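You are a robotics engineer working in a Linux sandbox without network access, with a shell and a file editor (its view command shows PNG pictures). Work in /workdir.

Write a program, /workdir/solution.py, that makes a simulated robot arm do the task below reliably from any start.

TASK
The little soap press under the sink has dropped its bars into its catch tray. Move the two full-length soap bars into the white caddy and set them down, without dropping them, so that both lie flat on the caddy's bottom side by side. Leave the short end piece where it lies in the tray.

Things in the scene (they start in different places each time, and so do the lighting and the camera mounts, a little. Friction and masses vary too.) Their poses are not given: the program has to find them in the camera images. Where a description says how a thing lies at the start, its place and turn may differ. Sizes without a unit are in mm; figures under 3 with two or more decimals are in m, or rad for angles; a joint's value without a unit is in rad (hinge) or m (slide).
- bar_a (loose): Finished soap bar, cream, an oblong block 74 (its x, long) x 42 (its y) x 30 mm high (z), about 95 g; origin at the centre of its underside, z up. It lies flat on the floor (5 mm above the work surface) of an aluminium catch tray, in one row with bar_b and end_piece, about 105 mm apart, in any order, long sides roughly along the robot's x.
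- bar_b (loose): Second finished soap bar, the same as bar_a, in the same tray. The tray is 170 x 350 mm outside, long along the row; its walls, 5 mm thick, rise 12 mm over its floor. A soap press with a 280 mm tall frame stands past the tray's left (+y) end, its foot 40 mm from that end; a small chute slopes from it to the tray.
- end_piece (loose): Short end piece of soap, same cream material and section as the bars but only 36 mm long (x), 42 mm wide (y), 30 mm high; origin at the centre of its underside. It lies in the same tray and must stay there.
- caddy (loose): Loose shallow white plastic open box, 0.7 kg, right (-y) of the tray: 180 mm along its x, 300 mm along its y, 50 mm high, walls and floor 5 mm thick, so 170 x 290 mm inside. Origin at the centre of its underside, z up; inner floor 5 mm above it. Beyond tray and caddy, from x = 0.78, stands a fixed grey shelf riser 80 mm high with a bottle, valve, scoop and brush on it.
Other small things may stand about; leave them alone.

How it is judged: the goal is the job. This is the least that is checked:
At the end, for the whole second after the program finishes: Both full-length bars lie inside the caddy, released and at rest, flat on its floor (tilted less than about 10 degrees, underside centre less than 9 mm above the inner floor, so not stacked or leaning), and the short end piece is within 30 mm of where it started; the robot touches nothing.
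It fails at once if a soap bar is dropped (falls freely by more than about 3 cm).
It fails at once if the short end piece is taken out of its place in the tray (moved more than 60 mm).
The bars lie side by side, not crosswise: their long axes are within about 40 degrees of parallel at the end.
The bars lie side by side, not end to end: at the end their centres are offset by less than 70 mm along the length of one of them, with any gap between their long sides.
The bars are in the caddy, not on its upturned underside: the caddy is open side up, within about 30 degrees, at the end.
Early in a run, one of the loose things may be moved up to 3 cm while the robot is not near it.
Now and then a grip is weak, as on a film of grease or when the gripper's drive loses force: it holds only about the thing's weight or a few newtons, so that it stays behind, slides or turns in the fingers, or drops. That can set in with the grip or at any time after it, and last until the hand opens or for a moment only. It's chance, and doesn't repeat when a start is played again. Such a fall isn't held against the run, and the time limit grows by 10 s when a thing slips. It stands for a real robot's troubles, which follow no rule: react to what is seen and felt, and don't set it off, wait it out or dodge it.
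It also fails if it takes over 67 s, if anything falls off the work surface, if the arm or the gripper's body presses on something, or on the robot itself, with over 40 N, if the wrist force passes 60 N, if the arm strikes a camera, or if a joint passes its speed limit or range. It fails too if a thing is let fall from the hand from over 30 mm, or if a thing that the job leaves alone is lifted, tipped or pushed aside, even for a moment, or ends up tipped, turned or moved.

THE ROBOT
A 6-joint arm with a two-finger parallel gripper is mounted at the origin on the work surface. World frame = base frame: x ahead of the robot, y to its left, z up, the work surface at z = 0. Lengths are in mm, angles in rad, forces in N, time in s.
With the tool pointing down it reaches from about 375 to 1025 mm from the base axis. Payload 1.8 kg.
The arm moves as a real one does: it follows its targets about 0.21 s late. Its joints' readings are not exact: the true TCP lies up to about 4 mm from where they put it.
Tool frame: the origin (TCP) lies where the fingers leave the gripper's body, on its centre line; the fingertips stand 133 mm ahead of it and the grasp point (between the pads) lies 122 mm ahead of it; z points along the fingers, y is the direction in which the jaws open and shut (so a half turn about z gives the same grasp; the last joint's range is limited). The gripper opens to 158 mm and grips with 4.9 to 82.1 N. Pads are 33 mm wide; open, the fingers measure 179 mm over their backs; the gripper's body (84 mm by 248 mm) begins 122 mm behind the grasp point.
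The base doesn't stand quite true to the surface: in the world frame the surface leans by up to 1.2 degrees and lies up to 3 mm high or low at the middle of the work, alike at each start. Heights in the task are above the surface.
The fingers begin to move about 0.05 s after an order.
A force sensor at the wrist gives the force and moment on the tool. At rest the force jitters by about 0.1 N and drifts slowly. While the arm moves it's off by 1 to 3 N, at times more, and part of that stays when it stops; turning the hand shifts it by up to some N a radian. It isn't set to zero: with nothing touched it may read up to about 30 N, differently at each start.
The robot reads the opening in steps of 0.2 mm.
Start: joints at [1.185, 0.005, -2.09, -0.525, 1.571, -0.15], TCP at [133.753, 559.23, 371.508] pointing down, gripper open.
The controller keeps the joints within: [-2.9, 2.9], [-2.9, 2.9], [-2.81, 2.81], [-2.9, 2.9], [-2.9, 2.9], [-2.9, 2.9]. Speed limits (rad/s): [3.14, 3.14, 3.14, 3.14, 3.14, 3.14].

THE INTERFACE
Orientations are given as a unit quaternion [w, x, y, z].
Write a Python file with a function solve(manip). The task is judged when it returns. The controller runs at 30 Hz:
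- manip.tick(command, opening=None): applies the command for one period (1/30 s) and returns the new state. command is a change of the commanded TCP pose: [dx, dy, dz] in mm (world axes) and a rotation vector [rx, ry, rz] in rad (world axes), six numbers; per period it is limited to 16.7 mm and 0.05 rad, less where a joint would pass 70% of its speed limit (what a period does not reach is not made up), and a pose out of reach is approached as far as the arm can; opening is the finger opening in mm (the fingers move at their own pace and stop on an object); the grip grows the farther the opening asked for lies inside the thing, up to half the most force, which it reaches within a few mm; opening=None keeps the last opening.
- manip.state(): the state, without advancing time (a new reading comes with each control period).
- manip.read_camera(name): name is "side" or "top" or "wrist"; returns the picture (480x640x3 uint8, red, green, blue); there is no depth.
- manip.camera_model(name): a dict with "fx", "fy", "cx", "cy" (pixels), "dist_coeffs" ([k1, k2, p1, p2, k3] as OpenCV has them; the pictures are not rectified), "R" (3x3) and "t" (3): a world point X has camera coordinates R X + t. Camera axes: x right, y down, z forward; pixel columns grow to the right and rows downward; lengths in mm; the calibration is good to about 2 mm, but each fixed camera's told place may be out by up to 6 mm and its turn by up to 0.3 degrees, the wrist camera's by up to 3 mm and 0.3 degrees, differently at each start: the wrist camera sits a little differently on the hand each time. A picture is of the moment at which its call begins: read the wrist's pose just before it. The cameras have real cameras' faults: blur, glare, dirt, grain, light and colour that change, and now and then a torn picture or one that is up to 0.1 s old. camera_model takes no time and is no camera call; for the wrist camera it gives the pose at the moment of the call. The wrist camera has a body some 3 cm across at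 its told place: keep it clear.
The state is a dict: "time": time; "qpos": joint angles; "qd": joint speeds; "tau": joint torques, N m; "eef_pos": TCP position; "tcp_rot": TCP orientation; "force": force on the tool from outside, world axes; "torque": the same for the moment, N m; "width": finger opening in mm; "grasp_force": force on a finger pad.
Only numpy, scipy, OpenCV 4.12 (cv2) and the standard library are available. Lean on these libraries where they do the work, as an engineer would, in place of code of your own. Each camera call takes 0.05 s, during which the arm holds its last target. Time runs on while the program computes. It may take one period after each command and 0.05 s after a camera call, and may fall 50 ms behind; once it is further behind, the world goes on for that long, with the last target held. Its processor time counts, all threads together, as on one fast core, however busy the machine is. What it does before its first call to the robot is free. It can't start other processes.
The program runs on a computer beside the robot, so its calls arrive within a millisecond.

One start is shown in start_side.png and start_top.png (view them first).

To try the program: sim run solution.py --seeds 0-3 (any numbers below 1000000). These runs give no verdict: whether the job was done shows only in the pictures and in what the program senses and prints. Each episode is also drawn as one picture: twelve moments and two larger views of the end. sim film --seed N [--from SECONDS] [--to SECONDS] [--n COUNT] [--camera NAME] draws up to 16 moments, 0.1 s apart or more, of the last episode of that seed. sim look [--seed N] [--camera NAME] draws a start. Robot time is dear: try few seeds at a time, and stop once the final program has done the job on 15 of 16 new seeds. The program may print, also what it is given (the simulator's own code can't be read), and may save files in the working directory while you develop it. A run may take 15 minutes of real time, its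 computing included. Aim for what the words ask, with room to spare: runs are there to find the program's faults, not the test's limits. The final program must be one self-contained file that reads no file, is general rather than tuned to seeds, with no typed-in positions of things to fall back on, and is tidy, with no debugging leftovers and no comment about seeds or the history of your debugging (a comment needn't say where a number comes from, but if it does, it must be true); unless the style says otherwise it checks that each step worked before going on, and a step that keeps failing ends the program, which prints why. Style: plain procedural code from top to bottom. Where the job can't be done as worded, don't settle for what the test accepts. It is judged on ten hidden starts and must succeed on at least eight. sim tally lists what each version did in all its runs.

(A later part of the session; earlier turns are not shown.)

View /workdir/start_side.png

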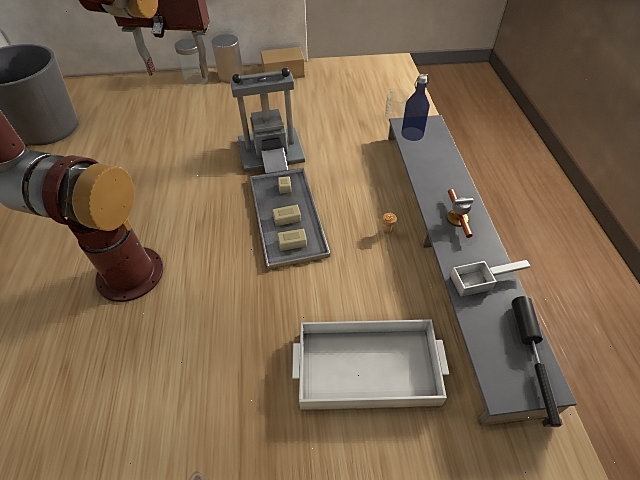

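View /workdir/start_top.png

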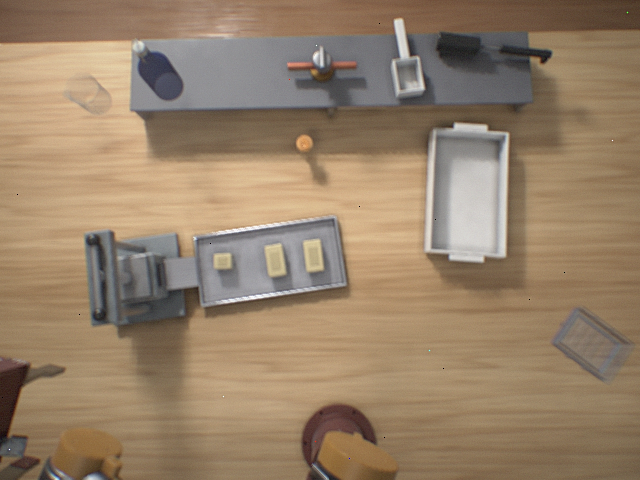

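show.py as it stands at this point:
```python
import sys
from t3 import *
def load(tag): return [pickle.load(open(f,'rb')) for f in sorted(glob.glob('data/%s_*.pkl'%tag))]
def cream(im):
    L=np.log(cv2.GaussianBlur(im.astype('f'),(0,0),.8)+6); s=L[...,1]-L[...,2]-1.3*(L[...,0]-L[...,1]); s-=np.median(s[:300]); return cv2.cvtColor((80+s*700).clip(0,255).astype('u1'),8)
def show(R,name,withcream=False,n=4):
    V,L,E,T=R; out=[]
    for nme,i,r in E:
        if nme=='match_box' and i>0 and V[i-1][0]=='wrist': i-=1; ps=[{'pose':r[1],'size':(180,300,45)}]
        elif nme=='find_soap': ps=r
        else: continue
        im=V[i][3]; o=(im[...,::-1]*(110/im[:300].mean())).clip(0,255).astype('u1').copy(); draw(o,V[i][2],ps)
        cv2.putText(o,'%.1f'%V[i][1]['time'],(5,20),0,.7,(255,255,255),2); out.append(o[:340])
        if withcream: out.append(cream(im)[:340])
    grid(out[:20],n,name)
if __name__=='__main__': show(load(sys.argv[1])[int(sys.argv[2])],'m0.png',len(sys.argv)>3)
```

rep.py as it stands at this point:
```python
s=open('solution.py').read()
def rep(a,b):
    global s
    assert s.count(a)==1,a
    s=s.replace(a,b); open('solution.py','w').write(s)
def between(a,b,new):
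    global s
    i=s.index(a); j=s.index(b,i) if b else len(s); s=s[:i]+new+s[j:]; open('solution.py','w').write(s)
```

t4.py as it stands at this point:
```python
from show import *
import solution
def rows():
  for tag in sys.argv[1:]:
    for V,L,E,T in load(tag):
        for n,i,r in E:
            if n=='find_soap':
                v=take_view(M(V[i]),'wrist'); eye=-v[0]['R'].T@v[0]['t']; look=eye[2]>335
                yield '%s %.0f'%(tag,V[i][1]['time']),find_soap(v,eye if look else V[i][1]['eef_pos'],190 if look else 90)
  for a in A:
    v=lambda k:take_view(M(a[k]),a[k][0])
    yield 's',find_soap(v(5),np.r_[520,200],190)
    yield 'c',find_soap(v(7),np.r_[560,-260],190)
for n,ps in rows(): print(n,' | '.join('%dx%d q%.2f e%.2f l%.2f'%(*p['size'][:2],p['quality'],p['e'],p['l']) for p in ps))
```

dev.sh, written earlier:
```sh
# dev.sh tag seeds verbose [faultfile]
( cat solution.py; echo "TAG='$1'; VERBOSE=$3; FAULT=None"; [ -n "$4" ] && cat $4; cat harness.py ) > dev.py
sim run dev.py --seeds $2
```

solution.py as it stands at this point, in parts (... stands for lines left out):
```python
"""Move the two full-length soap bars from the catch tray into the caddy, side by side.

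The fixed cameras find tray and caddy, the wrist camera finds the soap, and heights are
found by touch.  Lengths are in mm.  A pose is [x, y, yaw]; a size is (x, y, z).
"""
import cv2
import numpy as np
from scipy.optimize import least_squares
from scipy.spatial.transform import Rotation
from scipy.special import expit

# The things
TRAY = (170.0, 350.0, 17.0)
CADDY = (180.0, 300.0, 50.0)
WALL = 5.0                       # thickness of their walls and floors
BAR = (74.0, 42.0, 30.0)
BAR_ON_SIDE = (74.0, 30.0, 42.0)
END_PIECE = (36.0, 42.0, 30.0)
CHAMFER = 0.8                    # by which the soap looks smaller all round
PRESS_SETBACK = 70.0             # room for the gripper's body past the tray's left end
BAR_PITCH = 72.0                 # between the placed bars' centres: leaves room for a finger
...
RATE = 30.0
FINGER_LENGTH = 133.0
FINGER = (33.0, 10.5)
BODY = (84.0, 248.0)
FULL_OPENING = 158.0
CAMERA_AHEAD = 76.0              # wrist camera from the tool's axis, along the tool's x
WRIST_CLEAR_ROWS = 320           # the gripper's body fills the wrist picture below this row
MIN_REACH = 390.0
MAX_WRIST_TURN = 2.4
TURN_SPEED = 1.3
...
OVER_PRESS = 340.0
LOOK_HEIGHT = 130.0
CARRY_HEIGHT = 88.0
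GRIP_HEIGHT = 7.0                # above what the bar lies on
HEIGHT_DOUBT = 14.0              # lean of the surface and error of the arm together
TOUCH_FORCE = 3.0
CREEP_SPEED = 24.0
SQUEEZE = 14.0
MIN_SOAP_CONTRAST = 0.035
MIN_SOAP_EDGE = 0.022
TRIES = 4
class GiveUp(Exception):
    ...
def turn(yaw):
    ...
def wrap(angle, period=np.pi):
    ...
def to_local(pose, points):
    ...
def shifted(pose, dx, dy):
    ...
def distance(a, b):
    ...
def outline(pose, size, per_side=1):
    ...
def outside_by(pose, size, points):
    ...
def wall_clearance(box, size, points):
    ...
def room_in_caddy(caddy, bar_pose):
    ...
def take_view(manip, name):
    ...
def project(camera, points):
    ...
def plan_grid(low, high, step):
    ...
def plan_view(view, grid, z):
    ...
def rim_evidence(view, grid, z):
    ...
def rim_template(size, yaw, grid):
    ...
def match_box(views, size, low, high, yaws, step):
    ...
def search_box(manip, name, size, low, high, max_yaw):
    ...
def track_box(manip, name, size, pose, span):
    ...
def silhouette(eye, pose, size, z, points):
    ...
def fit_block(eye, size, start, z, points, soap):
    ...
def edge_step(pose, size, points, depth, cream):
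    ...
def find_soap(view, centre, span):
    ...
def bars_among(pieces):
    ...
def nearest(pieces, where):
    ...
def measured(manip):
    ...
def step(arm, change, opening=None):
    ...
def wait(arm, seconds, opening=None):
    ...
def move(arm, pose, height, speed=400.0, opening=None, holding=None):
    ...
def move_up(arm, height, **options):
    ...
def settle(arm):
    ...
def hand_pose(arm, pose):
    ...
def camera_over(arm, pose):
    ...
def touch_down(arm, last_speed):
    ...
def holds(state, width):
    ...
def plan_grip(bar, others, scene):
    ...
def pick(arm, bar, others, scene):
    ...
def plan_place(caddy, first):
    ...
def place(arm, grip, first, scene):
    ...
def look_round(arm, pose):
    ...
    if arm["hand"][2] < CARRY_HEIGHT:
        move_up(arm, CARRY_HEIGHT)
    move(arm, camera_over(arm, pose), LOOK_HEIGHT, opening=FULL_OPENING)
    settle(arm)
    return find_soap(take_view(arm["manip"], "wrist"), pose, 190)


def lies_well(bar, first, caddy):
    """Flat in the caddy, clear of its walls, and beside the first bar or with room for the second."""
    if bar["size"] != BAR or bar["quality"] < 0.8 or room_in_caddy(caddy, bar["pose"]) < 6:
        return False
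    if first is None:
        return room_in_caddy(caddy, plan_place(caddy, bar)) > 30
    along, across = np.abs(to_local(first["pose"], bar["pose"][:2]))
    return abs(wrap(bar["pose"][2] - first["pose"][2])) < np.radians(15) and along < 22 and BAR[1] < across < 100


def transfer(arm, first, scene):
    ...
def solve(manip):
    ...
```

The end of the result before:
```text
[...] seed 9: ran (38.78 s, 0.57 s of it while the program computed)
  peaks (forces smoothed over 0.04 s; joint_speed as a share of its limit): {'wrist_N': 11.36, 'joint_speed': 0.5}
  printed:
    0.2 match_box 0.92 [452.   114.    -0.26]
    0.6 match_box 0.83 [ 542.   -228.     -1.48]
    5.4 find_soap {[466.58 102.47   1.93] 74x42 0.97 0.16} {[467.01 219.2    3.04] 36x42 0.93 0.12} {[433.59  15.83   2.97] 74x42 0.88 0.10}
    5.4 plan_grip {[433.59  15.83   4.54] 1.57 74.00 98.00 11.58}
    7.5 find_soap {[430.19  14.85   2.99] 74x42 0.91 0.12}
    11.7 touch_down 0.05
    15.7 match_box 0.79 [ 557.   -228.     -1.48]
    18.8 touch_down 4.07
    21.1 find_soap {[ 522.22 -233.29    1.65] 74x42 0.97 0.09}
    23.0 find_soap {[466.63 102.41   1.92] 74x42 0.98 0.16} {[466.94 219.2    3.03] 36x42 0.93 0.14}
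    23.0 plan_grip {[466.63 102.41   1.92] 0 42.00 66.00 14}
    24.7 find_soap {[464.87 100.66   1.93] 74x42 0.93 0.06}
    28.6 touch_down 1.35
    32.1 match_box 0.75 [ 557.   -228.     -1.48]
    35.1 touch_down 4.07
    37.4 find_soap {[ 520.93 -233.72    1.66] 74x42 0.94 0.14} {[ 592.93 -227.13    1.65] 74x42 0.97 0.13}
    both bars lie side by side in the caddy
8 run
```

```bash
cd /workdir; ls -t pics | head -3; python3 -c "
from show import *
Rs=load('b')
for R in Rs:
  g=np.array([[s['time'],s['width'],s['grasp_force']] for s,c,o in R[1]]); held=(abs(g[:,1]-42)<1)|(abs(g[:,1]-74)<1)
  print(R[3][0],'weak ticks',g[held&(g[:,2]<35)][:,0][:40])
R=[r for r in Rs if any('14.35' in t for t in r[3])][0]; show(R,'m0.png')
for s,c,o in R[1]:
    if 33.4<s['time']<35.2: print('%.2f z=%.2f dz=%.2f'%(s['time'],s['eef_pos'][2]-133,c[2]),s['force'],o,'%.1f %.1f'%(s['width'],s['grasp_force']))
"; cp pics/film_*_5.png /tmp/; ls pics/*_5.png
```

View /workdir/m0.png

```text
film_23_9.png
film_23_8.png
film_23_7.png
0.4 match_box 1.05 [614.   288.     0.44] weak ticks [10.97 18.18 27.98 35.17]
0.3 match_box 0.94 [524.   354.    -0.09] weak ticks [10.87 18.46 29.09 37.18]
0.3 match_box 1.02 [530. 330.   0.] weak ticks [10.67 18.2  29.33 37.47]
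0.3 match_box 1.16 [512.   204.     0.17] weak ticks [11.36 18.28 28.38 29.78 29.82 29.85 29.88 29.92 34.73]
0.3 match_box 1.01 [524.   180.    -0.17] weak ticks [10.62 17.29 27.11 34.05]
0.3 match_box 1.04 [428.   234.    -0.44] weak ticks [11.46 18.28 28.15 28.38 28.42 28.45 28.48 28.52 28.55 28.58 28.62 28.65 28.68 28.72 28.75 28.78 28.82 28.85 28.88 28.92 28.95 28.98 29.02 29.05 29.08 29.12 29.15 29.18 29.22 29.25 29.28 29.32 29.35
 29.38 29.42 29.45 29.48 29.52 29.55 29.58]
0.3 match_box 1.05 [416.   222.     0.17] weak ticks [10.7  18.03 27.87 35.19]
0.2 match_box 0.92 [452.   114.    -0.26] weak ticks [12.21 29.14 35.41]
33.43 z=36.28 dz=-0.80 [  3.12 -16.61  -3.27] None 41.9 41.0
33.47 z=35.50 dz=-0.80 [  2.9  -15.94  -3.66] None 41.9 41.0
33.50 z=34.72 dz=-0.80 [  3.31 -16.05  -4.1 ] None 41.9 41.1
33.53 z=33.94 dz=-0.80 [  3.38 -16.17  -3.69] None 41.9 41.1
33.57 z=33.15 dz=-0.80 [  3.32 -16.21  -3.92] None 41.9 41.0
33.60 z=32.36 dz=-0.80 [  4.17 -15.88  -3.76] None 41.9 41.0
33.63 z=31.56 dz=-0.80 [  3.73 -16.2   -3.72] None 41.9 41.1
33.67 z=30.77 dz=-0.80 [  3.85 -16.63  -4.03] None 41.9 41.0
33.70 z=29.98 dz=-0.80 [  4.23 -16.07  -3.81] None 41.9 41.1
33.73 z=29.19 dz=-0.80 [  3.74 -16.34  -3.41] None 41.9 41.0
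33.77 z=28.40 dz=-0.80 [  4.08 -16.76  -3.67] None 41.9 41.1
33.80 z=27.61 dz=-0.80 [  3.21 -17.26  -3.7 ] None 41.9 41.0
33.83 z=26.82 dz=-0.80 [  3.93 -16.5   -3.85] None 41.9 41.0
33.87 z=26.03 dz=-0.80 [  3.53 -16.07  -3.69] None 41.9 41.1
33.90 z=25.23 dz=-0.80 [  3.76 -16.2   -4.19] None 41.9 41.1
33.93 z=24.44 dz=-0.80 [  3.88 -16.71  -3.77] None 41.9 41.0
33.97 z=23.65 dz=-0.80 [  3.74 -16.11  -3.42] None 41.9 41.1
34.00 z=22.85 dz=-0.80 [  3.46 -16.09  -3.17] None 41.9 41.0
34.03 z=22.06 dz=-0.80 [  3.38 -16.11  -2.79] None 41.9 41.0
34.07 z=21.26 dz=-0.80 [  3.6  -15.71  -2.88] None 41.9 41.1
34.10 z=20.46 dz=-0.80 [  3.41 -15.2   -3.83] None 41.9 41.0
34.13 z=19.67 dz=-0.80 [  3.95 -15.77  -3.62] None 41.9 41.1
34.17 z=18.87 dz=-0.80 [  3.45 -15.56  -3.72] None 41.9 41.0
34.20 z=18.07 dz=-0.80 [  3.81 -15.73  -3.38] None 41.9 41.0
34.23 z=17.27 dz=-0.80 [  3.39 -15.74  -3.43] None 41.9 41.0
34.27 z=16.47 dz=-0.80 [  3.9  -15.46  -3.84] None 41.9 41.0
34.30 z=15.67 dz=-0.80 [  3.81 -15.8   -3.67] None 41.9 41.1
34.33 z=14.88 dz=-0.50 [  3.18 -15.91  -3.6 ] None 41.9 41.1
34.37 z=14.35 dz=-0.50 [  2.1  -13.9    2.34] None 41.9 41.1
34.40 z=14.36 dz=5.15 [  2.41 -15.45   0.56] None 41.9 41.1
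34.43 z=14.22 dz=0.00 [  2.94 -14.74   4.96] None 41.9 41.1
34.47 z=14.24 dz=0.00 [  3.72 -15.98   3.29] None 41.9 41.1
34.50 z=14.33 dz=0.00 [  3.92 -16.3    1.29] None 41.9 41.1
34.53 z=14.24 dz=0.00 [  3.91 -15.86   3.44] None 41.9 41.1
34.57 z=14.27 dz=0.00 [  3.86 -15.9    2.62] None 41.9 41.1
34.60 z=14.28 dz=0.00 [  3.97 -15.92   2.55] None 41.9 41.1
34.63 z=14.26 dz=0.00 [  3.73 -15.89   2.65] None 41.9 41.1
34.67 z=14.28 dz=0.00 [  3.89 -16.08   2.54] None 41.9 41.1
34.70 z=14.27 dz=0.00 [  3.74 -15.72   2.92] 58.0 41.9 41.1
34.73 z=14.09 dz=0.00 [  4.8  -17.41  -1.42] 58.0 43.0 0.0
34.77 z=13.26 dz=0.00 [  4.53 -16.97  -2.61] 58.0 48.3 0.0
34.80 z=12.52 dz=0.00 [  3.89 -15.88  -4.58] 58.0 53.1 0.0
34.83 z=12.50 dz=0.00 [  3.47 -15.9   -3.97] 58.0 55.5 0.0
34.87 z=12.89 dz=0.00 [  3.6  -16.35  -3.29] 58.0 56.8 0.0
34.90 z=13.31 dz=0.00 [  4.06 -15.98  -2.75] 58.0 57.5 0.0
34.93 z=13.53 dz=0.00 [  3.78 -16.22  -3.05] 58.0 57.6 0.0
34.97 z=13.61 dz=0.00 [  3.12 -15.66  -3.38] 58.0 57.8 0.0
35.00 z=13.74 dz=0.00 [  3.65 -15.68  -3.82] 58.0 58.0 0.0
35.03 z=13.99 dz=0.00 [  3.52 -15.55  -3.52] 58.0 58.0 0.0
35.07 z=14.25 dz=0.00 [  3.46 -15.93  -3.36] 58.0 58.0 0.0
35.10 z=14.45 dz=0.00 [  3.35 -15.91  -3.44] 58.0 58.0 0.0
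35.13 z=14.55 dz=0.00 [  3.59 -15.68  -3.37] 58.0 58.0 0.0
35.17 z=14.61 dz=0.00 [  3.77 -15.82  -3.31] 58.0 58.0 0.0
pics/film_13_5.png
pics/film_23_5.png
pics/look_5.png
```

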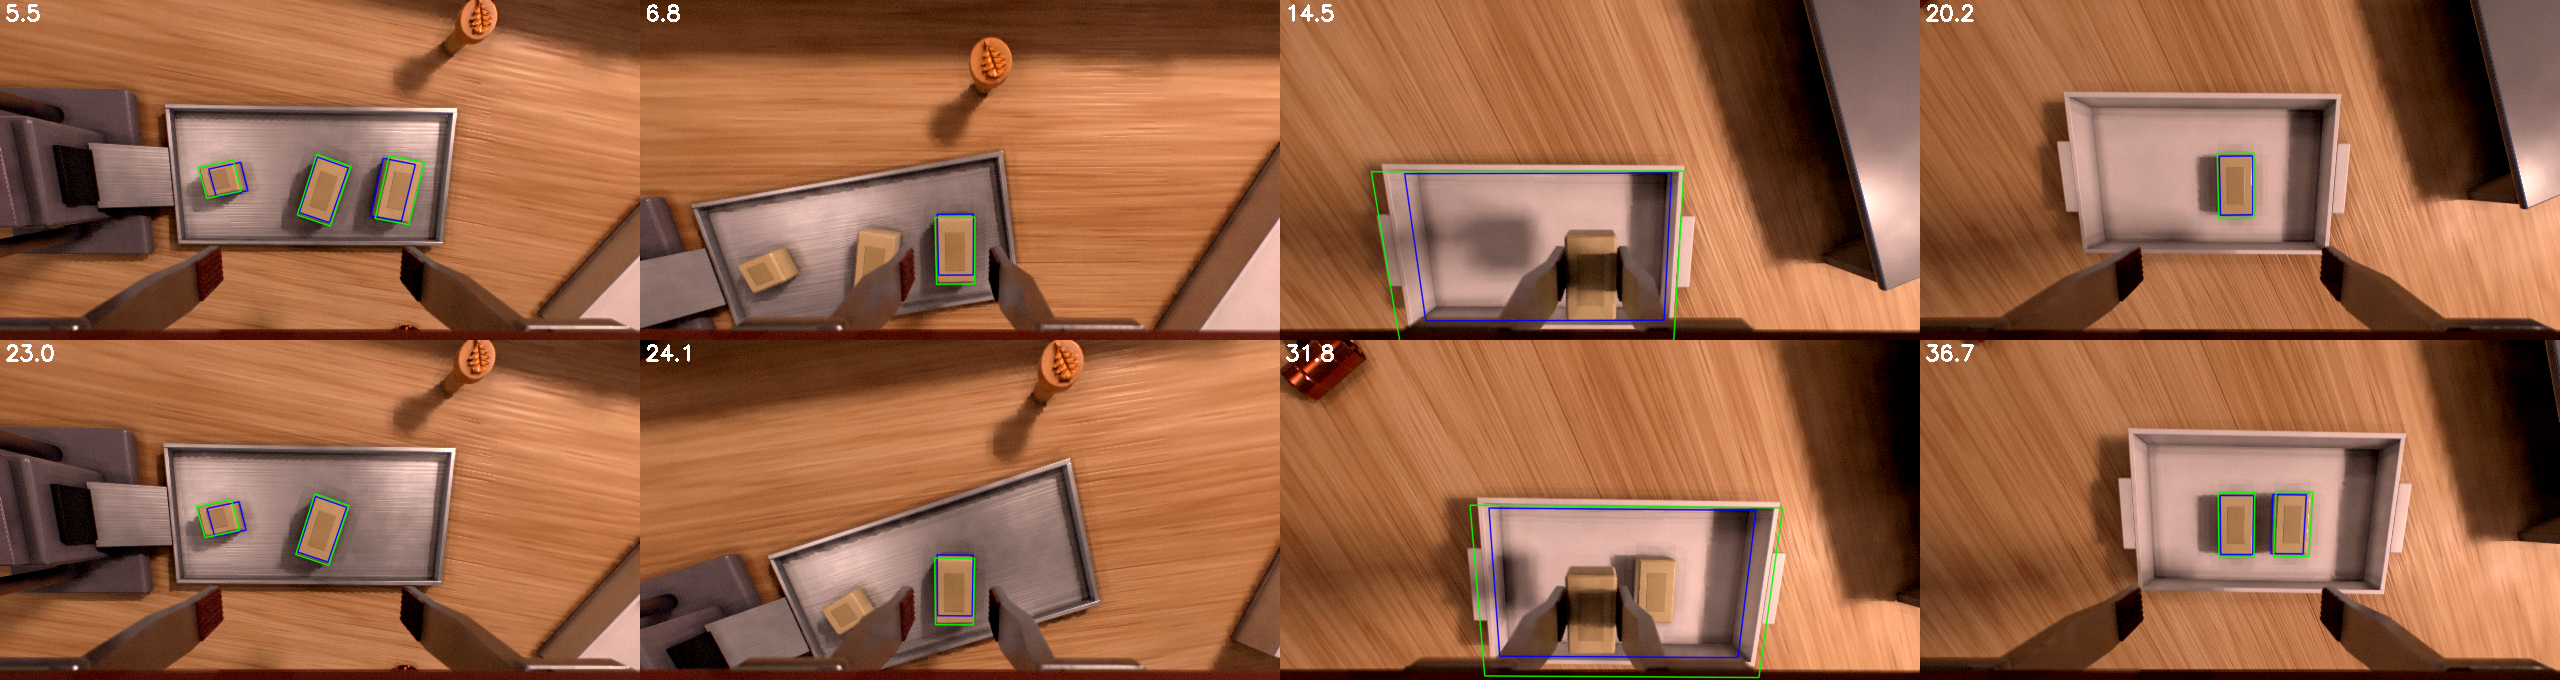

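```bash
cd /workdir; python3 - <<'E'
from rep import *
between('def lies_well',None,'''def lies_in_caddy(bar, caddy):
    """Flat on the caddy's floor, clear of its walls."""
    return bar["size"] == BAR and bar["quality"] > 0.78 and room_in_caddy(caddy, bar["pose"]) > 6


def side_by_side(first, second):
    along, across = np.abs(to_local(first["pose"], second["pose"][:2]))
    skew = abs(wrap(second["pose"][2] - first["pose"][2]))
    return skew < np.radians(15) and along < 22 and BAR[1] < across < 100


def move_bars(arm, scene):
    """Look, then move a bar, until both are seen in place.  A slipped bar is simply taken again."""
    first = None                 # the bar that already lies well in the caddy
    lookouts = [scene["tray"]]
    for _ in range(MAX_LOOKS):
        tray, caddy = scene["tray"], scene["caddy"]
        lookouts = lookouts or [tray, np.r_[(tray[:2] + caddy[:2]) / 2, 0], caddy]
        spot = lookouts.pop(0)
        pieces = look_round(arm, spot)
        bars = bars_among(pieces)

        if outside_by(caddy, CADDY, spot[:2]) < 0:
            flat = [bar for bar in bars if lies_in_caddy(bar, caddy)]
            if any(side_by_side(a, b) for a, b in combinations(flat, 2)):
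                return
            roomy = [bar for bar in flat if room_in_caddy(caddy, plan_place(caddy, bar)) > 30]
            first = nearest(roomy, caddy if first is None else first["pose"]) or (None if bars else first)
        bars = [bar for bar in bars if first is None or distance(bar["pose"], first["pose"]) > 25]
        bar = nearest(bars, caddy)
        if bar is None:
            continue

        grip = pick(arm, bar, [piece for piece in pieces if piece is not bar], scene)
        if grip is not None and not place(arm, grip, first, scene):
            print("the bar slipped out of the hand")
        hand = measured(arm["manip"])[[0, 1, 3]]
        lookouts = [tray if outside_by(tray, TRAY, hand[:2]) < 0 else hand]
    raise GiveUp("the bars could not both be found and brought to lie side by side in the caddy")


def solve(manip):
    cv2.setNumThreads(1)
    try:
        scene = {"tray": search_box(manip, "tray", TRAY, (320, -30), (730, 480), np.radians(55)),
                 "caddy": search_box(manip, "caddy", CADDY, (320, -540), (730, -30), np.radians(90))}

        # Set the tool upright, then cross over the press to the tray.
        arm = {"manip": manip, "hand": measured(manip)}
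        upright = Rotation.from_euler("xz", [np.pi, arm["hand"][3]])
        actual = Rotation.from_quat(manip.state()["tcp_rot"], scalar_first=True)
        manip.tick(np.r_[0, 0, 0, (upright * actual.inv()).as_rotvec()])
        move_up(arm, OVER_PRESS)
        move(arm, camera_over(arm, scene["tray"]), OVER_PRESS)

        move_bars(arm, scene)
        print("both bars lie side by side in the caddy")
    except GiveUp as reason:
        print("giving up:", reason)
''')
rep('import cv2\n','from itertools import combinations\n\nimport cv2\n')
rep('TRIES = 4\n','TRIES = 4\nMAX_LOOKS = 12\n')
E
cat > fault.py <<'E'
_rng=np.random.default_rng(); _F={'n':0,'which':int(_rng.integers(1,3)),'at':int(_rng.integers(42,85)),'k':None,'w':0,'was':False}
def FAULT(P,opening):
    s=P.m.state(); held=s['grasp_force']>30 and s['width']>35
    if held and not _F['was']:
        _F['n']+=1
        if _F['n']==_F['which']: _F['k']=0; _F['w']=s['width']
    _F['was']=held
    if _F['k'] is not None:
        _F['k']+=1
        if _F['k']==_F['at']: print('INJECT',_F['which'],round(s['time'],1),s['eef_pos']); return _F['w']+3
        if _F['k']==_F['at']+6: return _F['w']-14
    return opening
E
bash dev.sh c 10-17 1 fault.py 2>&1 | grep -v -e drawn -e match_box -e plan_grip
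```

```text
seed 10: ran (52.27 s, 1.17 s of it while the program computed)
  peaks (forces smoothed over 0.04 s; joint_speed as a share of its limit): {'wrist_N': 13.71, 'joint_speed': 0.54}
  printed:
    6.0 find_soap {[486.14 138.86   2.84] 74x42 0.98 0.15} {[523.23 228.5    0.1 ] 74x42 0.91 0.12} {[429.38  49.53   2.88] 36x42 0.93 0.11}
    9.9 find_soap {[488.14 141.62   2.84] 74x42 0.95 0.13}
    13.7 touch_down 2.04
    20.7 touch_down 3.46
    23.0 find_soap {[ 485.71 -270.45    1.09] 74x42 0.96 0.12}
    25.2 find_soap {[523.18 228.43   0.1 ] 74x42 0.91 0.11} {[429.43  49.57   2.88] 36x42 0.95 0.12}
    28.6 find_soap {[525.61 232.48   0.09] 74x42 0.96 0.13}
    32.3 touch_down 3.06
    INJECT 2 34.2 [517.09 199.62 220.01]
    the bar slipped out of the hand
    36.2 find_soap {[430.06  54.16   2.89] 36x42 0.92 0.12} {[505.76 178.15   0.23] 74x42 0.96 0.14}
    37.6 find_soap {[507.16 178.2    0.23] 74x42 0.95 0.14}
    41.4 touch_down 2.34
    48.4 touch_down 2.94
    50.8 find_soap {[ 421.36 -238.04    1.1 ] 74x42 0.95 0.12} {[ 483.91 -268.88    1.08] 74x42 0.92 0.11}
    both bars lie side by side in the caddy
seed 11: ran (51.62 s, 1.15 s of it while the program computed)
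  peaks (forces smoothed over 0.04 s; joint_speed as a share of its limit): {'wrist_N': 15.85, 'joint_speed': 0.47}
  printed:
    5.6 find_soap {[484.73 216.64   3.13] 74x42 0.95 0.10} {[488.26 143.12   3.15] 36x42 0.98 0.12} {[458.37  56.44   1.37] 74x42 0.93 0.08}
    7.8 find_soap {[461.58  56.56   1.38] 74x42 0.94 0.09}
    11.9 touch_down 0.15
    20.3 touch_down 1.25
    22.8 find_soap {[ 423.79 -297.72    1.8 ] 74x42 0.93 0.06}
    24.6 find_soap {[488.31 142.93   3.15] 36x42 0.97 0.11} {[484.73 216.55   3.13] 74x42 0.94 0.09}
    26.6 find_soap {[485.18 219.2    3.14] 74x42 0.92 0.08} {[488.74 145.65   3.15] 36x42 0.99 0.08}
    30.4 touch_down 2.60
    INJECT 2 33.2 [487.89 -54.96 220.25]
    the bar slipped out of the hand
    34.8 find_soap {[ 486.22 -116.19    2.22] 74x42 0.95 0.12} {[ 428.83 -289.59    1.79] 74x42 0.89 0.06}
    37.1 find_soap {[ 485.19 -119.36    2.23] 74x42 0.92 0.11}
    42.0 touch_down -5.92
    47.8 touch_down 2.98
    50.3 find_soap {[ 491.99 -280.12    1.8 ] 74x42 0.93 0.07} {[ 425.74 -297.34    1.79] 74x42 0.88 0.04}
    both bars lie side by side in the caddy
seed 12: stopped at 67.00 s: out of time (67.0 s, 1.16 s of it while the program computed)
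  peaks (forces smoothed over 0.04 s; joint_speed as a share of its limit): {'wrist_N': 15.12, 'joint_speed': 0.57}
  printed:
    5.6 find_soap {[425.19 146.06   2.49] 74x42 0.94 0.10} {[463.74 224.6    2.69] 36x42 0.97 0.13} {[505.26 310.6    0.81] 74x42 0.96 0.12}
    6.7 find_soap {[424.3  146.48   2.49] 74x42 0.96 0.13}
    10.6 touch_down 1.43
    18.0 touch_down 3.97
    20.4 find_soap {[ 605.92 -243.61    0.48] 74x42 0.97 0.13}
    23.0 find_soap {[466.97 223.94   2.68] 36x42 0.95 0.16} {[508.36 310.07   0.81] 74x42 0.94 0.13}
    24.9 find_soap {[507.79 311.98   0.81] 74x42 0.94 0.12}
    28.6 touch_down 3.40
    INJECT 2 30.8 [520.85 212.81 219.91]
    the bar slipped out of the hand
    32.2 find_soap {[467.14 225.19   2.68] 36x42 0.93 0.10} {[564.97 138.09   0.54] 74x30 0.91 0.11}
    33.3 find_soap {[568.11 139.05   0.56] 74x30 0.87 0.10}
    38.2 touch_down -2.95
    44.6 touch_down 3.97
    47.0 find_soap {[ 570.36 -181.41    0.45] 74x30 0.85 0.12} {[ 603.31 -242.16    0.47] 74x42 0.93 0.11}
    48.0 find_soap {[ 573.84 -180.91    0.45] 74x30 0.85 0.11} {[ 607.28 -243.43    0.58] 74x42 0.86 0.04}
    52.8 touch_down -1.63
    57.9 touch_down 3.86
    60.3 find_soap {[ 570.15 -179.62    0.46] 74x30 0.91 0.12} {[ 604.9  -241.64    0.47] 74x42 0.93 0.12}
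    61.3 find_soap {[ 572.01 -179.36    0.47] 74x30 0.87 0.10} {[ 607.23 -243.33    0.58] 74x42 0.86 0.04}
    66.0 touch_down -1.63
seed 13: ran (49.78 s, 0.75 s of it while the program computed)
  peaks (forces smoothed over 0.04 s; joint_speed as a share of its limit): {'wrist_N': 12.09, 'joint_speed': 0.42}
  printed:
    5.6 find_soap {[570.31 206.85   0.65] 74x42 0.98 0.11} {[600.17 105.77   3.45] 36x42 0.91 0.09} {[552.28 304.34   0.31] 74x42 0.95 0.08}
    6.7 find_soap {[571.42 207.82   0.64] 74x42 0.94 0.09}
    10.4 touch_down 2.81
    INJECT 1 13.6 [ 496.23 -178.46  223.59]
    the bar slipped out of the hand
    15.0 find_soap {[ 472.17 -254.57    2.06] 74x42 0.92 0.13}
    18.6 find_soap {[ 468.31 -256.25    2.02] 74x42 0.93 0.13}
    23.0 touch_down -2.77
    28.8 touch_down 2.04
    31.2 find_soap {[ 464.9  -300.93    1.65] 74x42 0.96 0.13}
    33.6 find_soap {[600.26 105.56   3.47] 36x42 0.92 0.09} {[552.3  304.46   0.32] 74x42 0.95 0.09}
    34.7 find_soap {[553.13 304.48   0.32] 74x42 0.95 0.09}
    38.3 touch_down 3.85
    46.1 touch_down 2.15
    48.5 find_soap {[ 471.3  -297.77    1.65] 74x42 0.92 0.10} {[ 540.18 -295.39    1.65] 74x42 0.95 0.12}
    both bars lie side by side in the caddy
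seed 14: ran (50.12 s, 0.88 s of it while the program computed)
  peaks (forces smoothed over 0.04 s; joint_speed as a share of its limit): {'wrist_N': 12.55, 'joint_speed': 0.36}
  printed:
    5.3 find_soap {[455.17 393.35   1.94] 74x42 0.97 0.14} {[530.38 303.2    0.67] 74x42 0.98 0.14} {[570.72 226.07   3.65] 36x42 0.93 0.11}
    6.4 find_soap {[531.66 302.85   0.67] 74x42 0.94 0.14}
    10.1 touch_down 3.53
    18.3 touch_down 1.42
    20.6 find_soap {[ 574.81 -364.73    1.21] 74x42 0.94 0.12}
    23.7 find_soap {[455.21 393.54   1.94] 74x42 0.97 0.14} {[570.51 225.89   3.65] 36x42 0.91 0.12}
    25.8 find_soap {[455.77 394.83   1.95] 74x42 0.93 0.10}
    29.4 touch_down 3.79
    INJECT 2 32.6 [481.3  49.3 221.6]
    the bar slipped out of the hand
    34.0 find_soap {[523.87 -24.88   1.75] 74x42 0.94 0.10}
    35.0 find_soap {[524.83 -21.68   1.74] 74x42 0.91 0.08}
    39.7 touch_down -5.20
    46.3 touch_down 1.39
    48.7 find_soap {[ 509.07 -342.33    1.21] 74x42 0.94 0.13} {[ 573.43 -363.91    1.21] 74x42 0.89 0.09}
    both bars lie side by side in the caddy
seed 15: ran (49.03 s, 1.52 s of it while the program computed)
  peaks (forces smoothed over 0.04 s; joint_speed as a share of its limit): {'wrist_N': 13.7, 'joint_speed': 0.49}
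  printed:
    5.6 find_soap {[424.3  122.7    0.25] 74x42 0.88 0.16} {[458.93 322.29   3.2 ] 36x42 0.87 0.12} {[450.42 219.66   2.75] 74x42 0.97 0.18}
    6.9 find_soap {[423.76 122.77   0.24] 74x42 0.96 0.17}
    10.9 touch_down 1.33
    INJECT 1 13.3 [490.08 -30.66 222.54]
    the bar slipped out of the hand
    14.9 find_soap {[479.49  -5.16   0.41] 74x42 0.90 0.08}
    17.1 find_soap {[481.82  -7.04   0.42] 74x42 0.90 0.08}
    21.8 touch_down -4.47
    28.2 touch_down 4.06
    30.7 find_soap {[ 618.36 -252.02    0.4 ] 74x42 0.92 0.13}
    33.0 find_soap {[458.95 322.41   3.2 ] 36x42 0.87 0.12} {[450.46 219.8    2.75] 74x42 0.97 0.18}
    34.1 find_soap {[451.72 219.5    2.75] 74x42 0.96 0.18}
    37.9 touch_down 2.59
    45.2 touch_down -1.66
    47.7 find_soap {[ 589.04 -180.34    0.4 ] 74x42 0.95 0.15} {[ 612.91 -245.02    0.4 ] 74x42 0.85 0.10}
    both bars lie side by side in the caddy
seed 16: ran (51.2 s, 1.2 s of it while the program computed)
  peaks (forces smoothed over 0.04 s; joint_speed as a share of its limit): {'wrist_N': 17.05, 'joint_speed': 0.45}
  printed:
    5.4 find_soap {[446.93 437.02   0.58] 74x42 0.97 0.14} {[489.72 342.87   3.9 ] 36x42 0.95 0.13} {[544.97 277.26   0.73] 74x42 0.97 0.09}
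    6.6 find_soap {[489.67 343.08   3.89] 36x42 0.90 0.07} {[545.65 276.64   0.73] 74x42 0.95 0.13}
    10.3 touch_down 3.30
    INJECT 1 13.2 [534.55   4.64 220.41]
    the bar slipped out of the hand
    14.4 find_soap {[513.15 -57.65   1.05] 74x42 0.92 0.07}
    15.5 find_soap {[514.29 -54.36   1.05] 74x42 0.91 0.06}
    20.2 touch_down -5.66
    27.1 touch_down 0.66
    29.5 find_soap {[ 513.14 -399.91    1.4 ] 74x42 0.95 0.12}
    32.9 find_soap {[446.72 437.2    0.57] 74x42 0.97 0.13} {[489.46 342.99   3.9 ] 36x42 0.94 0.14}
    35.1 find_soap {[447.38 438.29   0.58] 74x42 0.98 0.13}
    38.5 touch_down 4.71
    47.5 touch_down 0.73
    49.8 find_soap {[ 443.03 -389.34    1.39] 74x42 0.94 0.12} {[ 510.35 -398.41    1.38] 74x42 0.90 0.08}
    both bars lie side by side in the caddy
seed 17: ran (47.43 s, 1.3 s of it while the program computed)
  peaks (forces smoothed over 0.04 s; joint_speed as a share of its limit): {'wrist_N': 12.21, 'joint_speed': 0.27}
  printed:
    5.6 find_soap {[596.41 143.87   3.19] 74x42 0.95 0.11} {[613.39 243.07   2.85] 36x42 0.95 0.14} {[620.81 328.63   3.07] 74x42 0.95 0.11}
    6.7 find_soap {[597.04 142.44   3.19] 74x42 0.95 0.12}
    10.4 touch_down 2.54
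    17.7 touch_down 1.89
    20.2 find_soap {[ 493.12 -316.78    2.81] 74x42 0.95 0.08}
    22.7 find_soap {[613.32 243.18   2.84] 36x42 0.96 0.14} {[620.8  328.39   3.09] 74x42 0.95 0.11}
    23.8 find_soap {[621.53 328.65   3.07] 74x42 0.95 0.12}
    27.3 touch_down 4.62
    INJECT 2 30.3 [565.79  13.72 222.06]
    the bar slipped out of the hand
    31.9 find_soap {[560.04 -37.45   2.94] 74x42 0.80 0.05}
    32.9 find_soap {[560.89 -37.45   2.95] 74x42 0.76 0.03}
    37.6 touch_down -4.58
    43.6 touch_down 3.22
    46.1 find_soap {[ 493.8  -315.54    2.8 ] 74x42 0.88 0.06} {[ 517.09 -249.91    2.82] 74x42 0.96 0.08}
    both bars lie side by side in the caddy
8 run
```

```bash
cd /workdir; cat > fin.py <<'E'
from show import *
out=[]
for R in load(sys.argv[1]):
    im=R[0][-1][3]; o=(im[...,::-1]*(130/im[100:280,200:440].mean())).clip(0,255).astype('u1')[60:300,160:480]
    o=cv2.resize(o,None,fx=1.5,fy=1.5); cv2.putText(o,R[3][0][19:36],(5,20),0,.6,(255,255,255),2); out.append(o)
grid(out,4,'m1.png')
E
python3 fin.py c; ls -t pics | head -8
```

View /workdir/m1.png

View /workdir/pics/film_31_12.png

```text
film_31_17.png
film_31_16.png
film_31_15.png
film_31_14.png
film_31_13.png
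film_31_12.png
film_31_11.png
film_31_10.png
```

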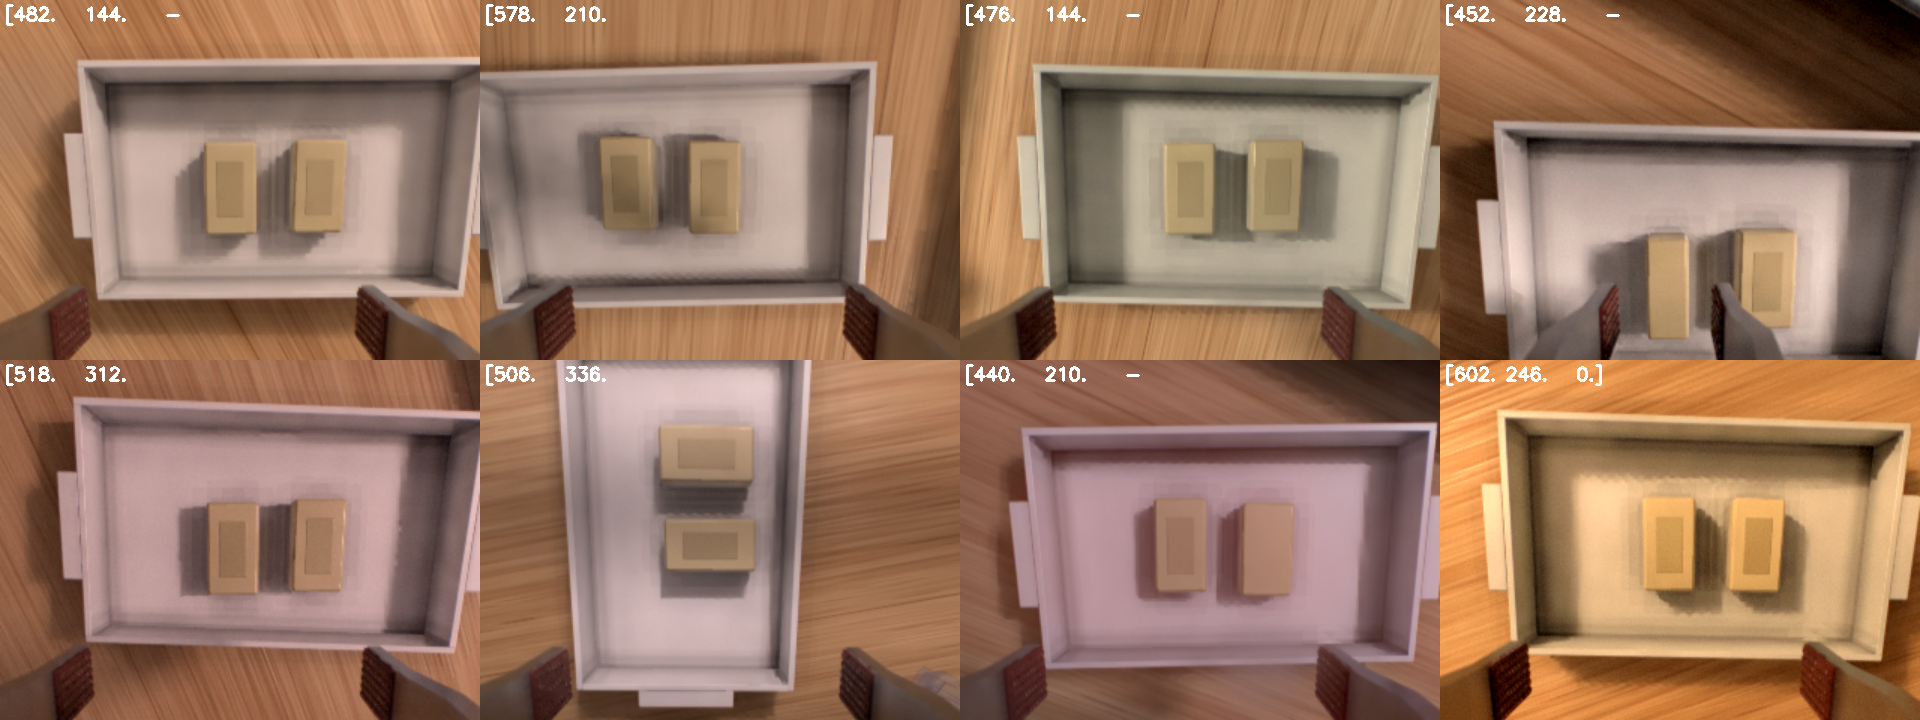

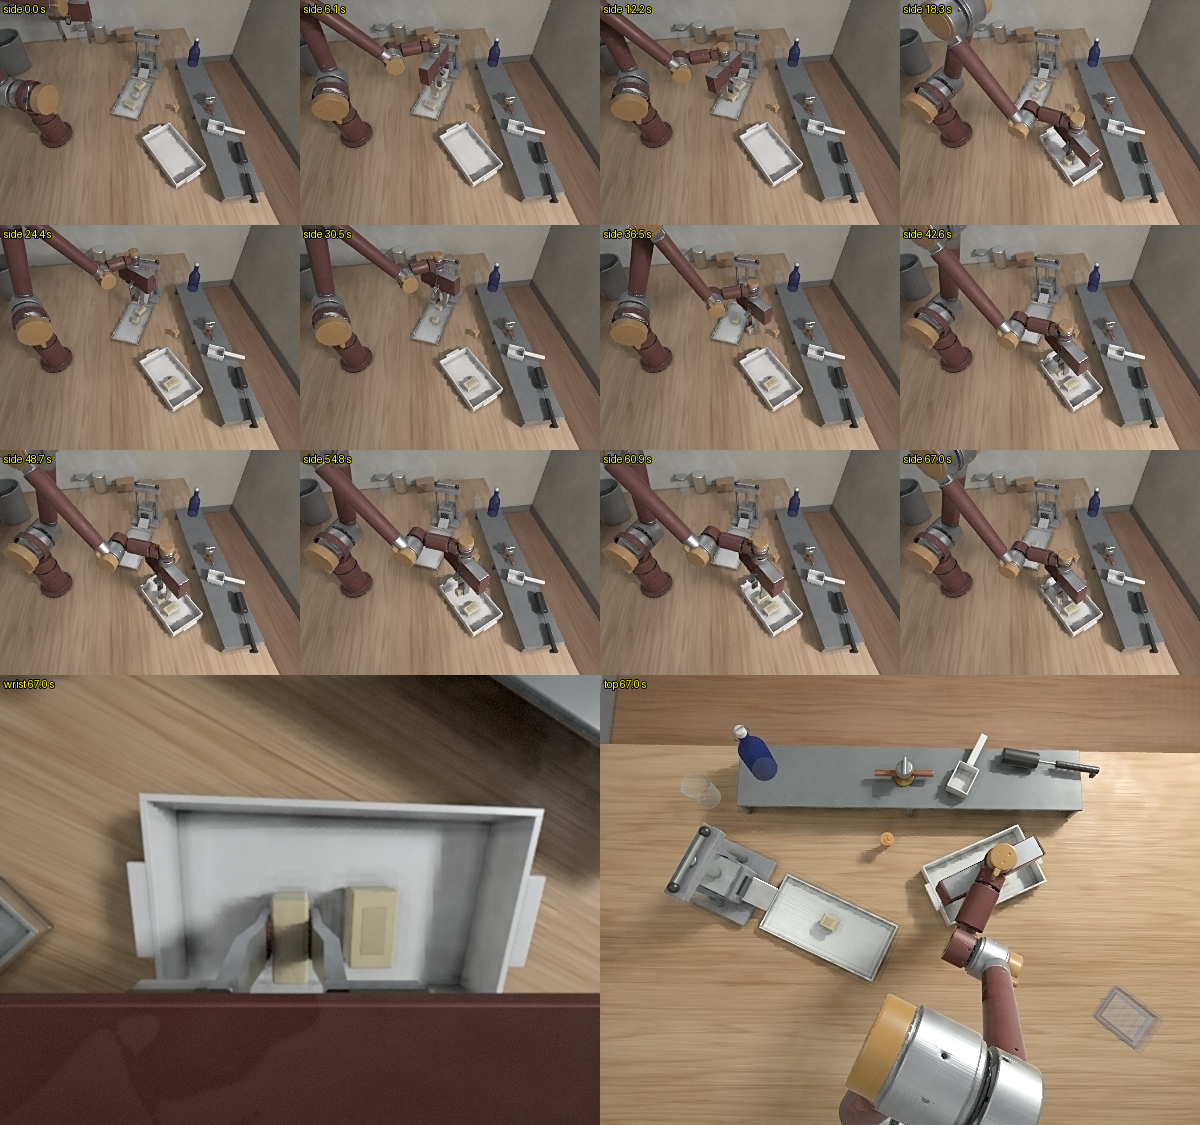

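```bash
cd /workdir; cat > t4.py <<'E'
from show import *
import solution
solution.MIN_SOAP_EDGE=0.005
rows=[]
for tag in sys.argv[1:]:
    for V,L,E,T in load(tag):
        for n,i,r in E:
            if n=='find_soap':
                v=take_view(M(V[i]),'wrist'); eye=-v[0]['R'].T@v[0]['t']; look=eye[2]>335
                for p in find_soap(v,eye if look else V[i][1]['eef_pos'],190 if look else 90):
                    if p['edge']<0.055 or p['quality']<0.84:
                        px=project(v[0],np.r_[p['pose'][:2],20]).astype(int); im=V[i][3]; o=(im[...,::-1]*(110/im[:300].mean())).clip(0,255).astype('u1')
                        o=cv2.resize(cv2.getRectSubPix(o,(110,110),tuple(map(float,px))),None,fx=1.7,fy=1.7)
                        cv2.putText(o,'%dx%d q%.2f e%.3f'%(*p['size'][:2],p['quality'],p['edge']),(2,14),0,.5,(255,255,255),1); rows.append((p['edge'],o))
rows.sort(key=lambda r:r[0]); grid([r[1] for r in rows],10,'m0.png')
E
python3 t4.py a b c;  python3 -c "
from show import *
for R in load('b')+load('c'):
  g=np.array([[s['time'],s['width'],s['grasp_force']] for s,c,o in R[1]]); held=(abs(g[:,1]-42)<.5)|(abs(g[:,1]-74)<.5)
  w=g[held&(g[:,2]<35)]
  if len(w)>3: print(R[3][0],len(w),w[[0,len(w)//2,-1]])"
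```

View /workdir/m0.png

```text
0.3 match_box 1.16 [512.   204.     0.17] 5 [[29.78 41.86 17.34]
 [29.85 42.02  7.69]
 [29.92 42.02  7.34]]
0.3 match_box 1.04 [428.   234.    -0.44] 190 [[28.38 41.86 30.6 ]
 [31.71 41.86 26.19]
 [34.84 41.86 26.19]]
0.4 match_box 0.83 [476.   144.    -0.17] 234 [[12.68 41.86 34.71]
 [16.58 41.86 34.46]
 [20.6  41.86 34.46]]
0.3 match_box 0.99 [440.   210.    -0.17] 202 [[38.64 41.86 17.47]
 [42.17 42.02 12.99]
 [45.5  42.02 13.  ]]
```

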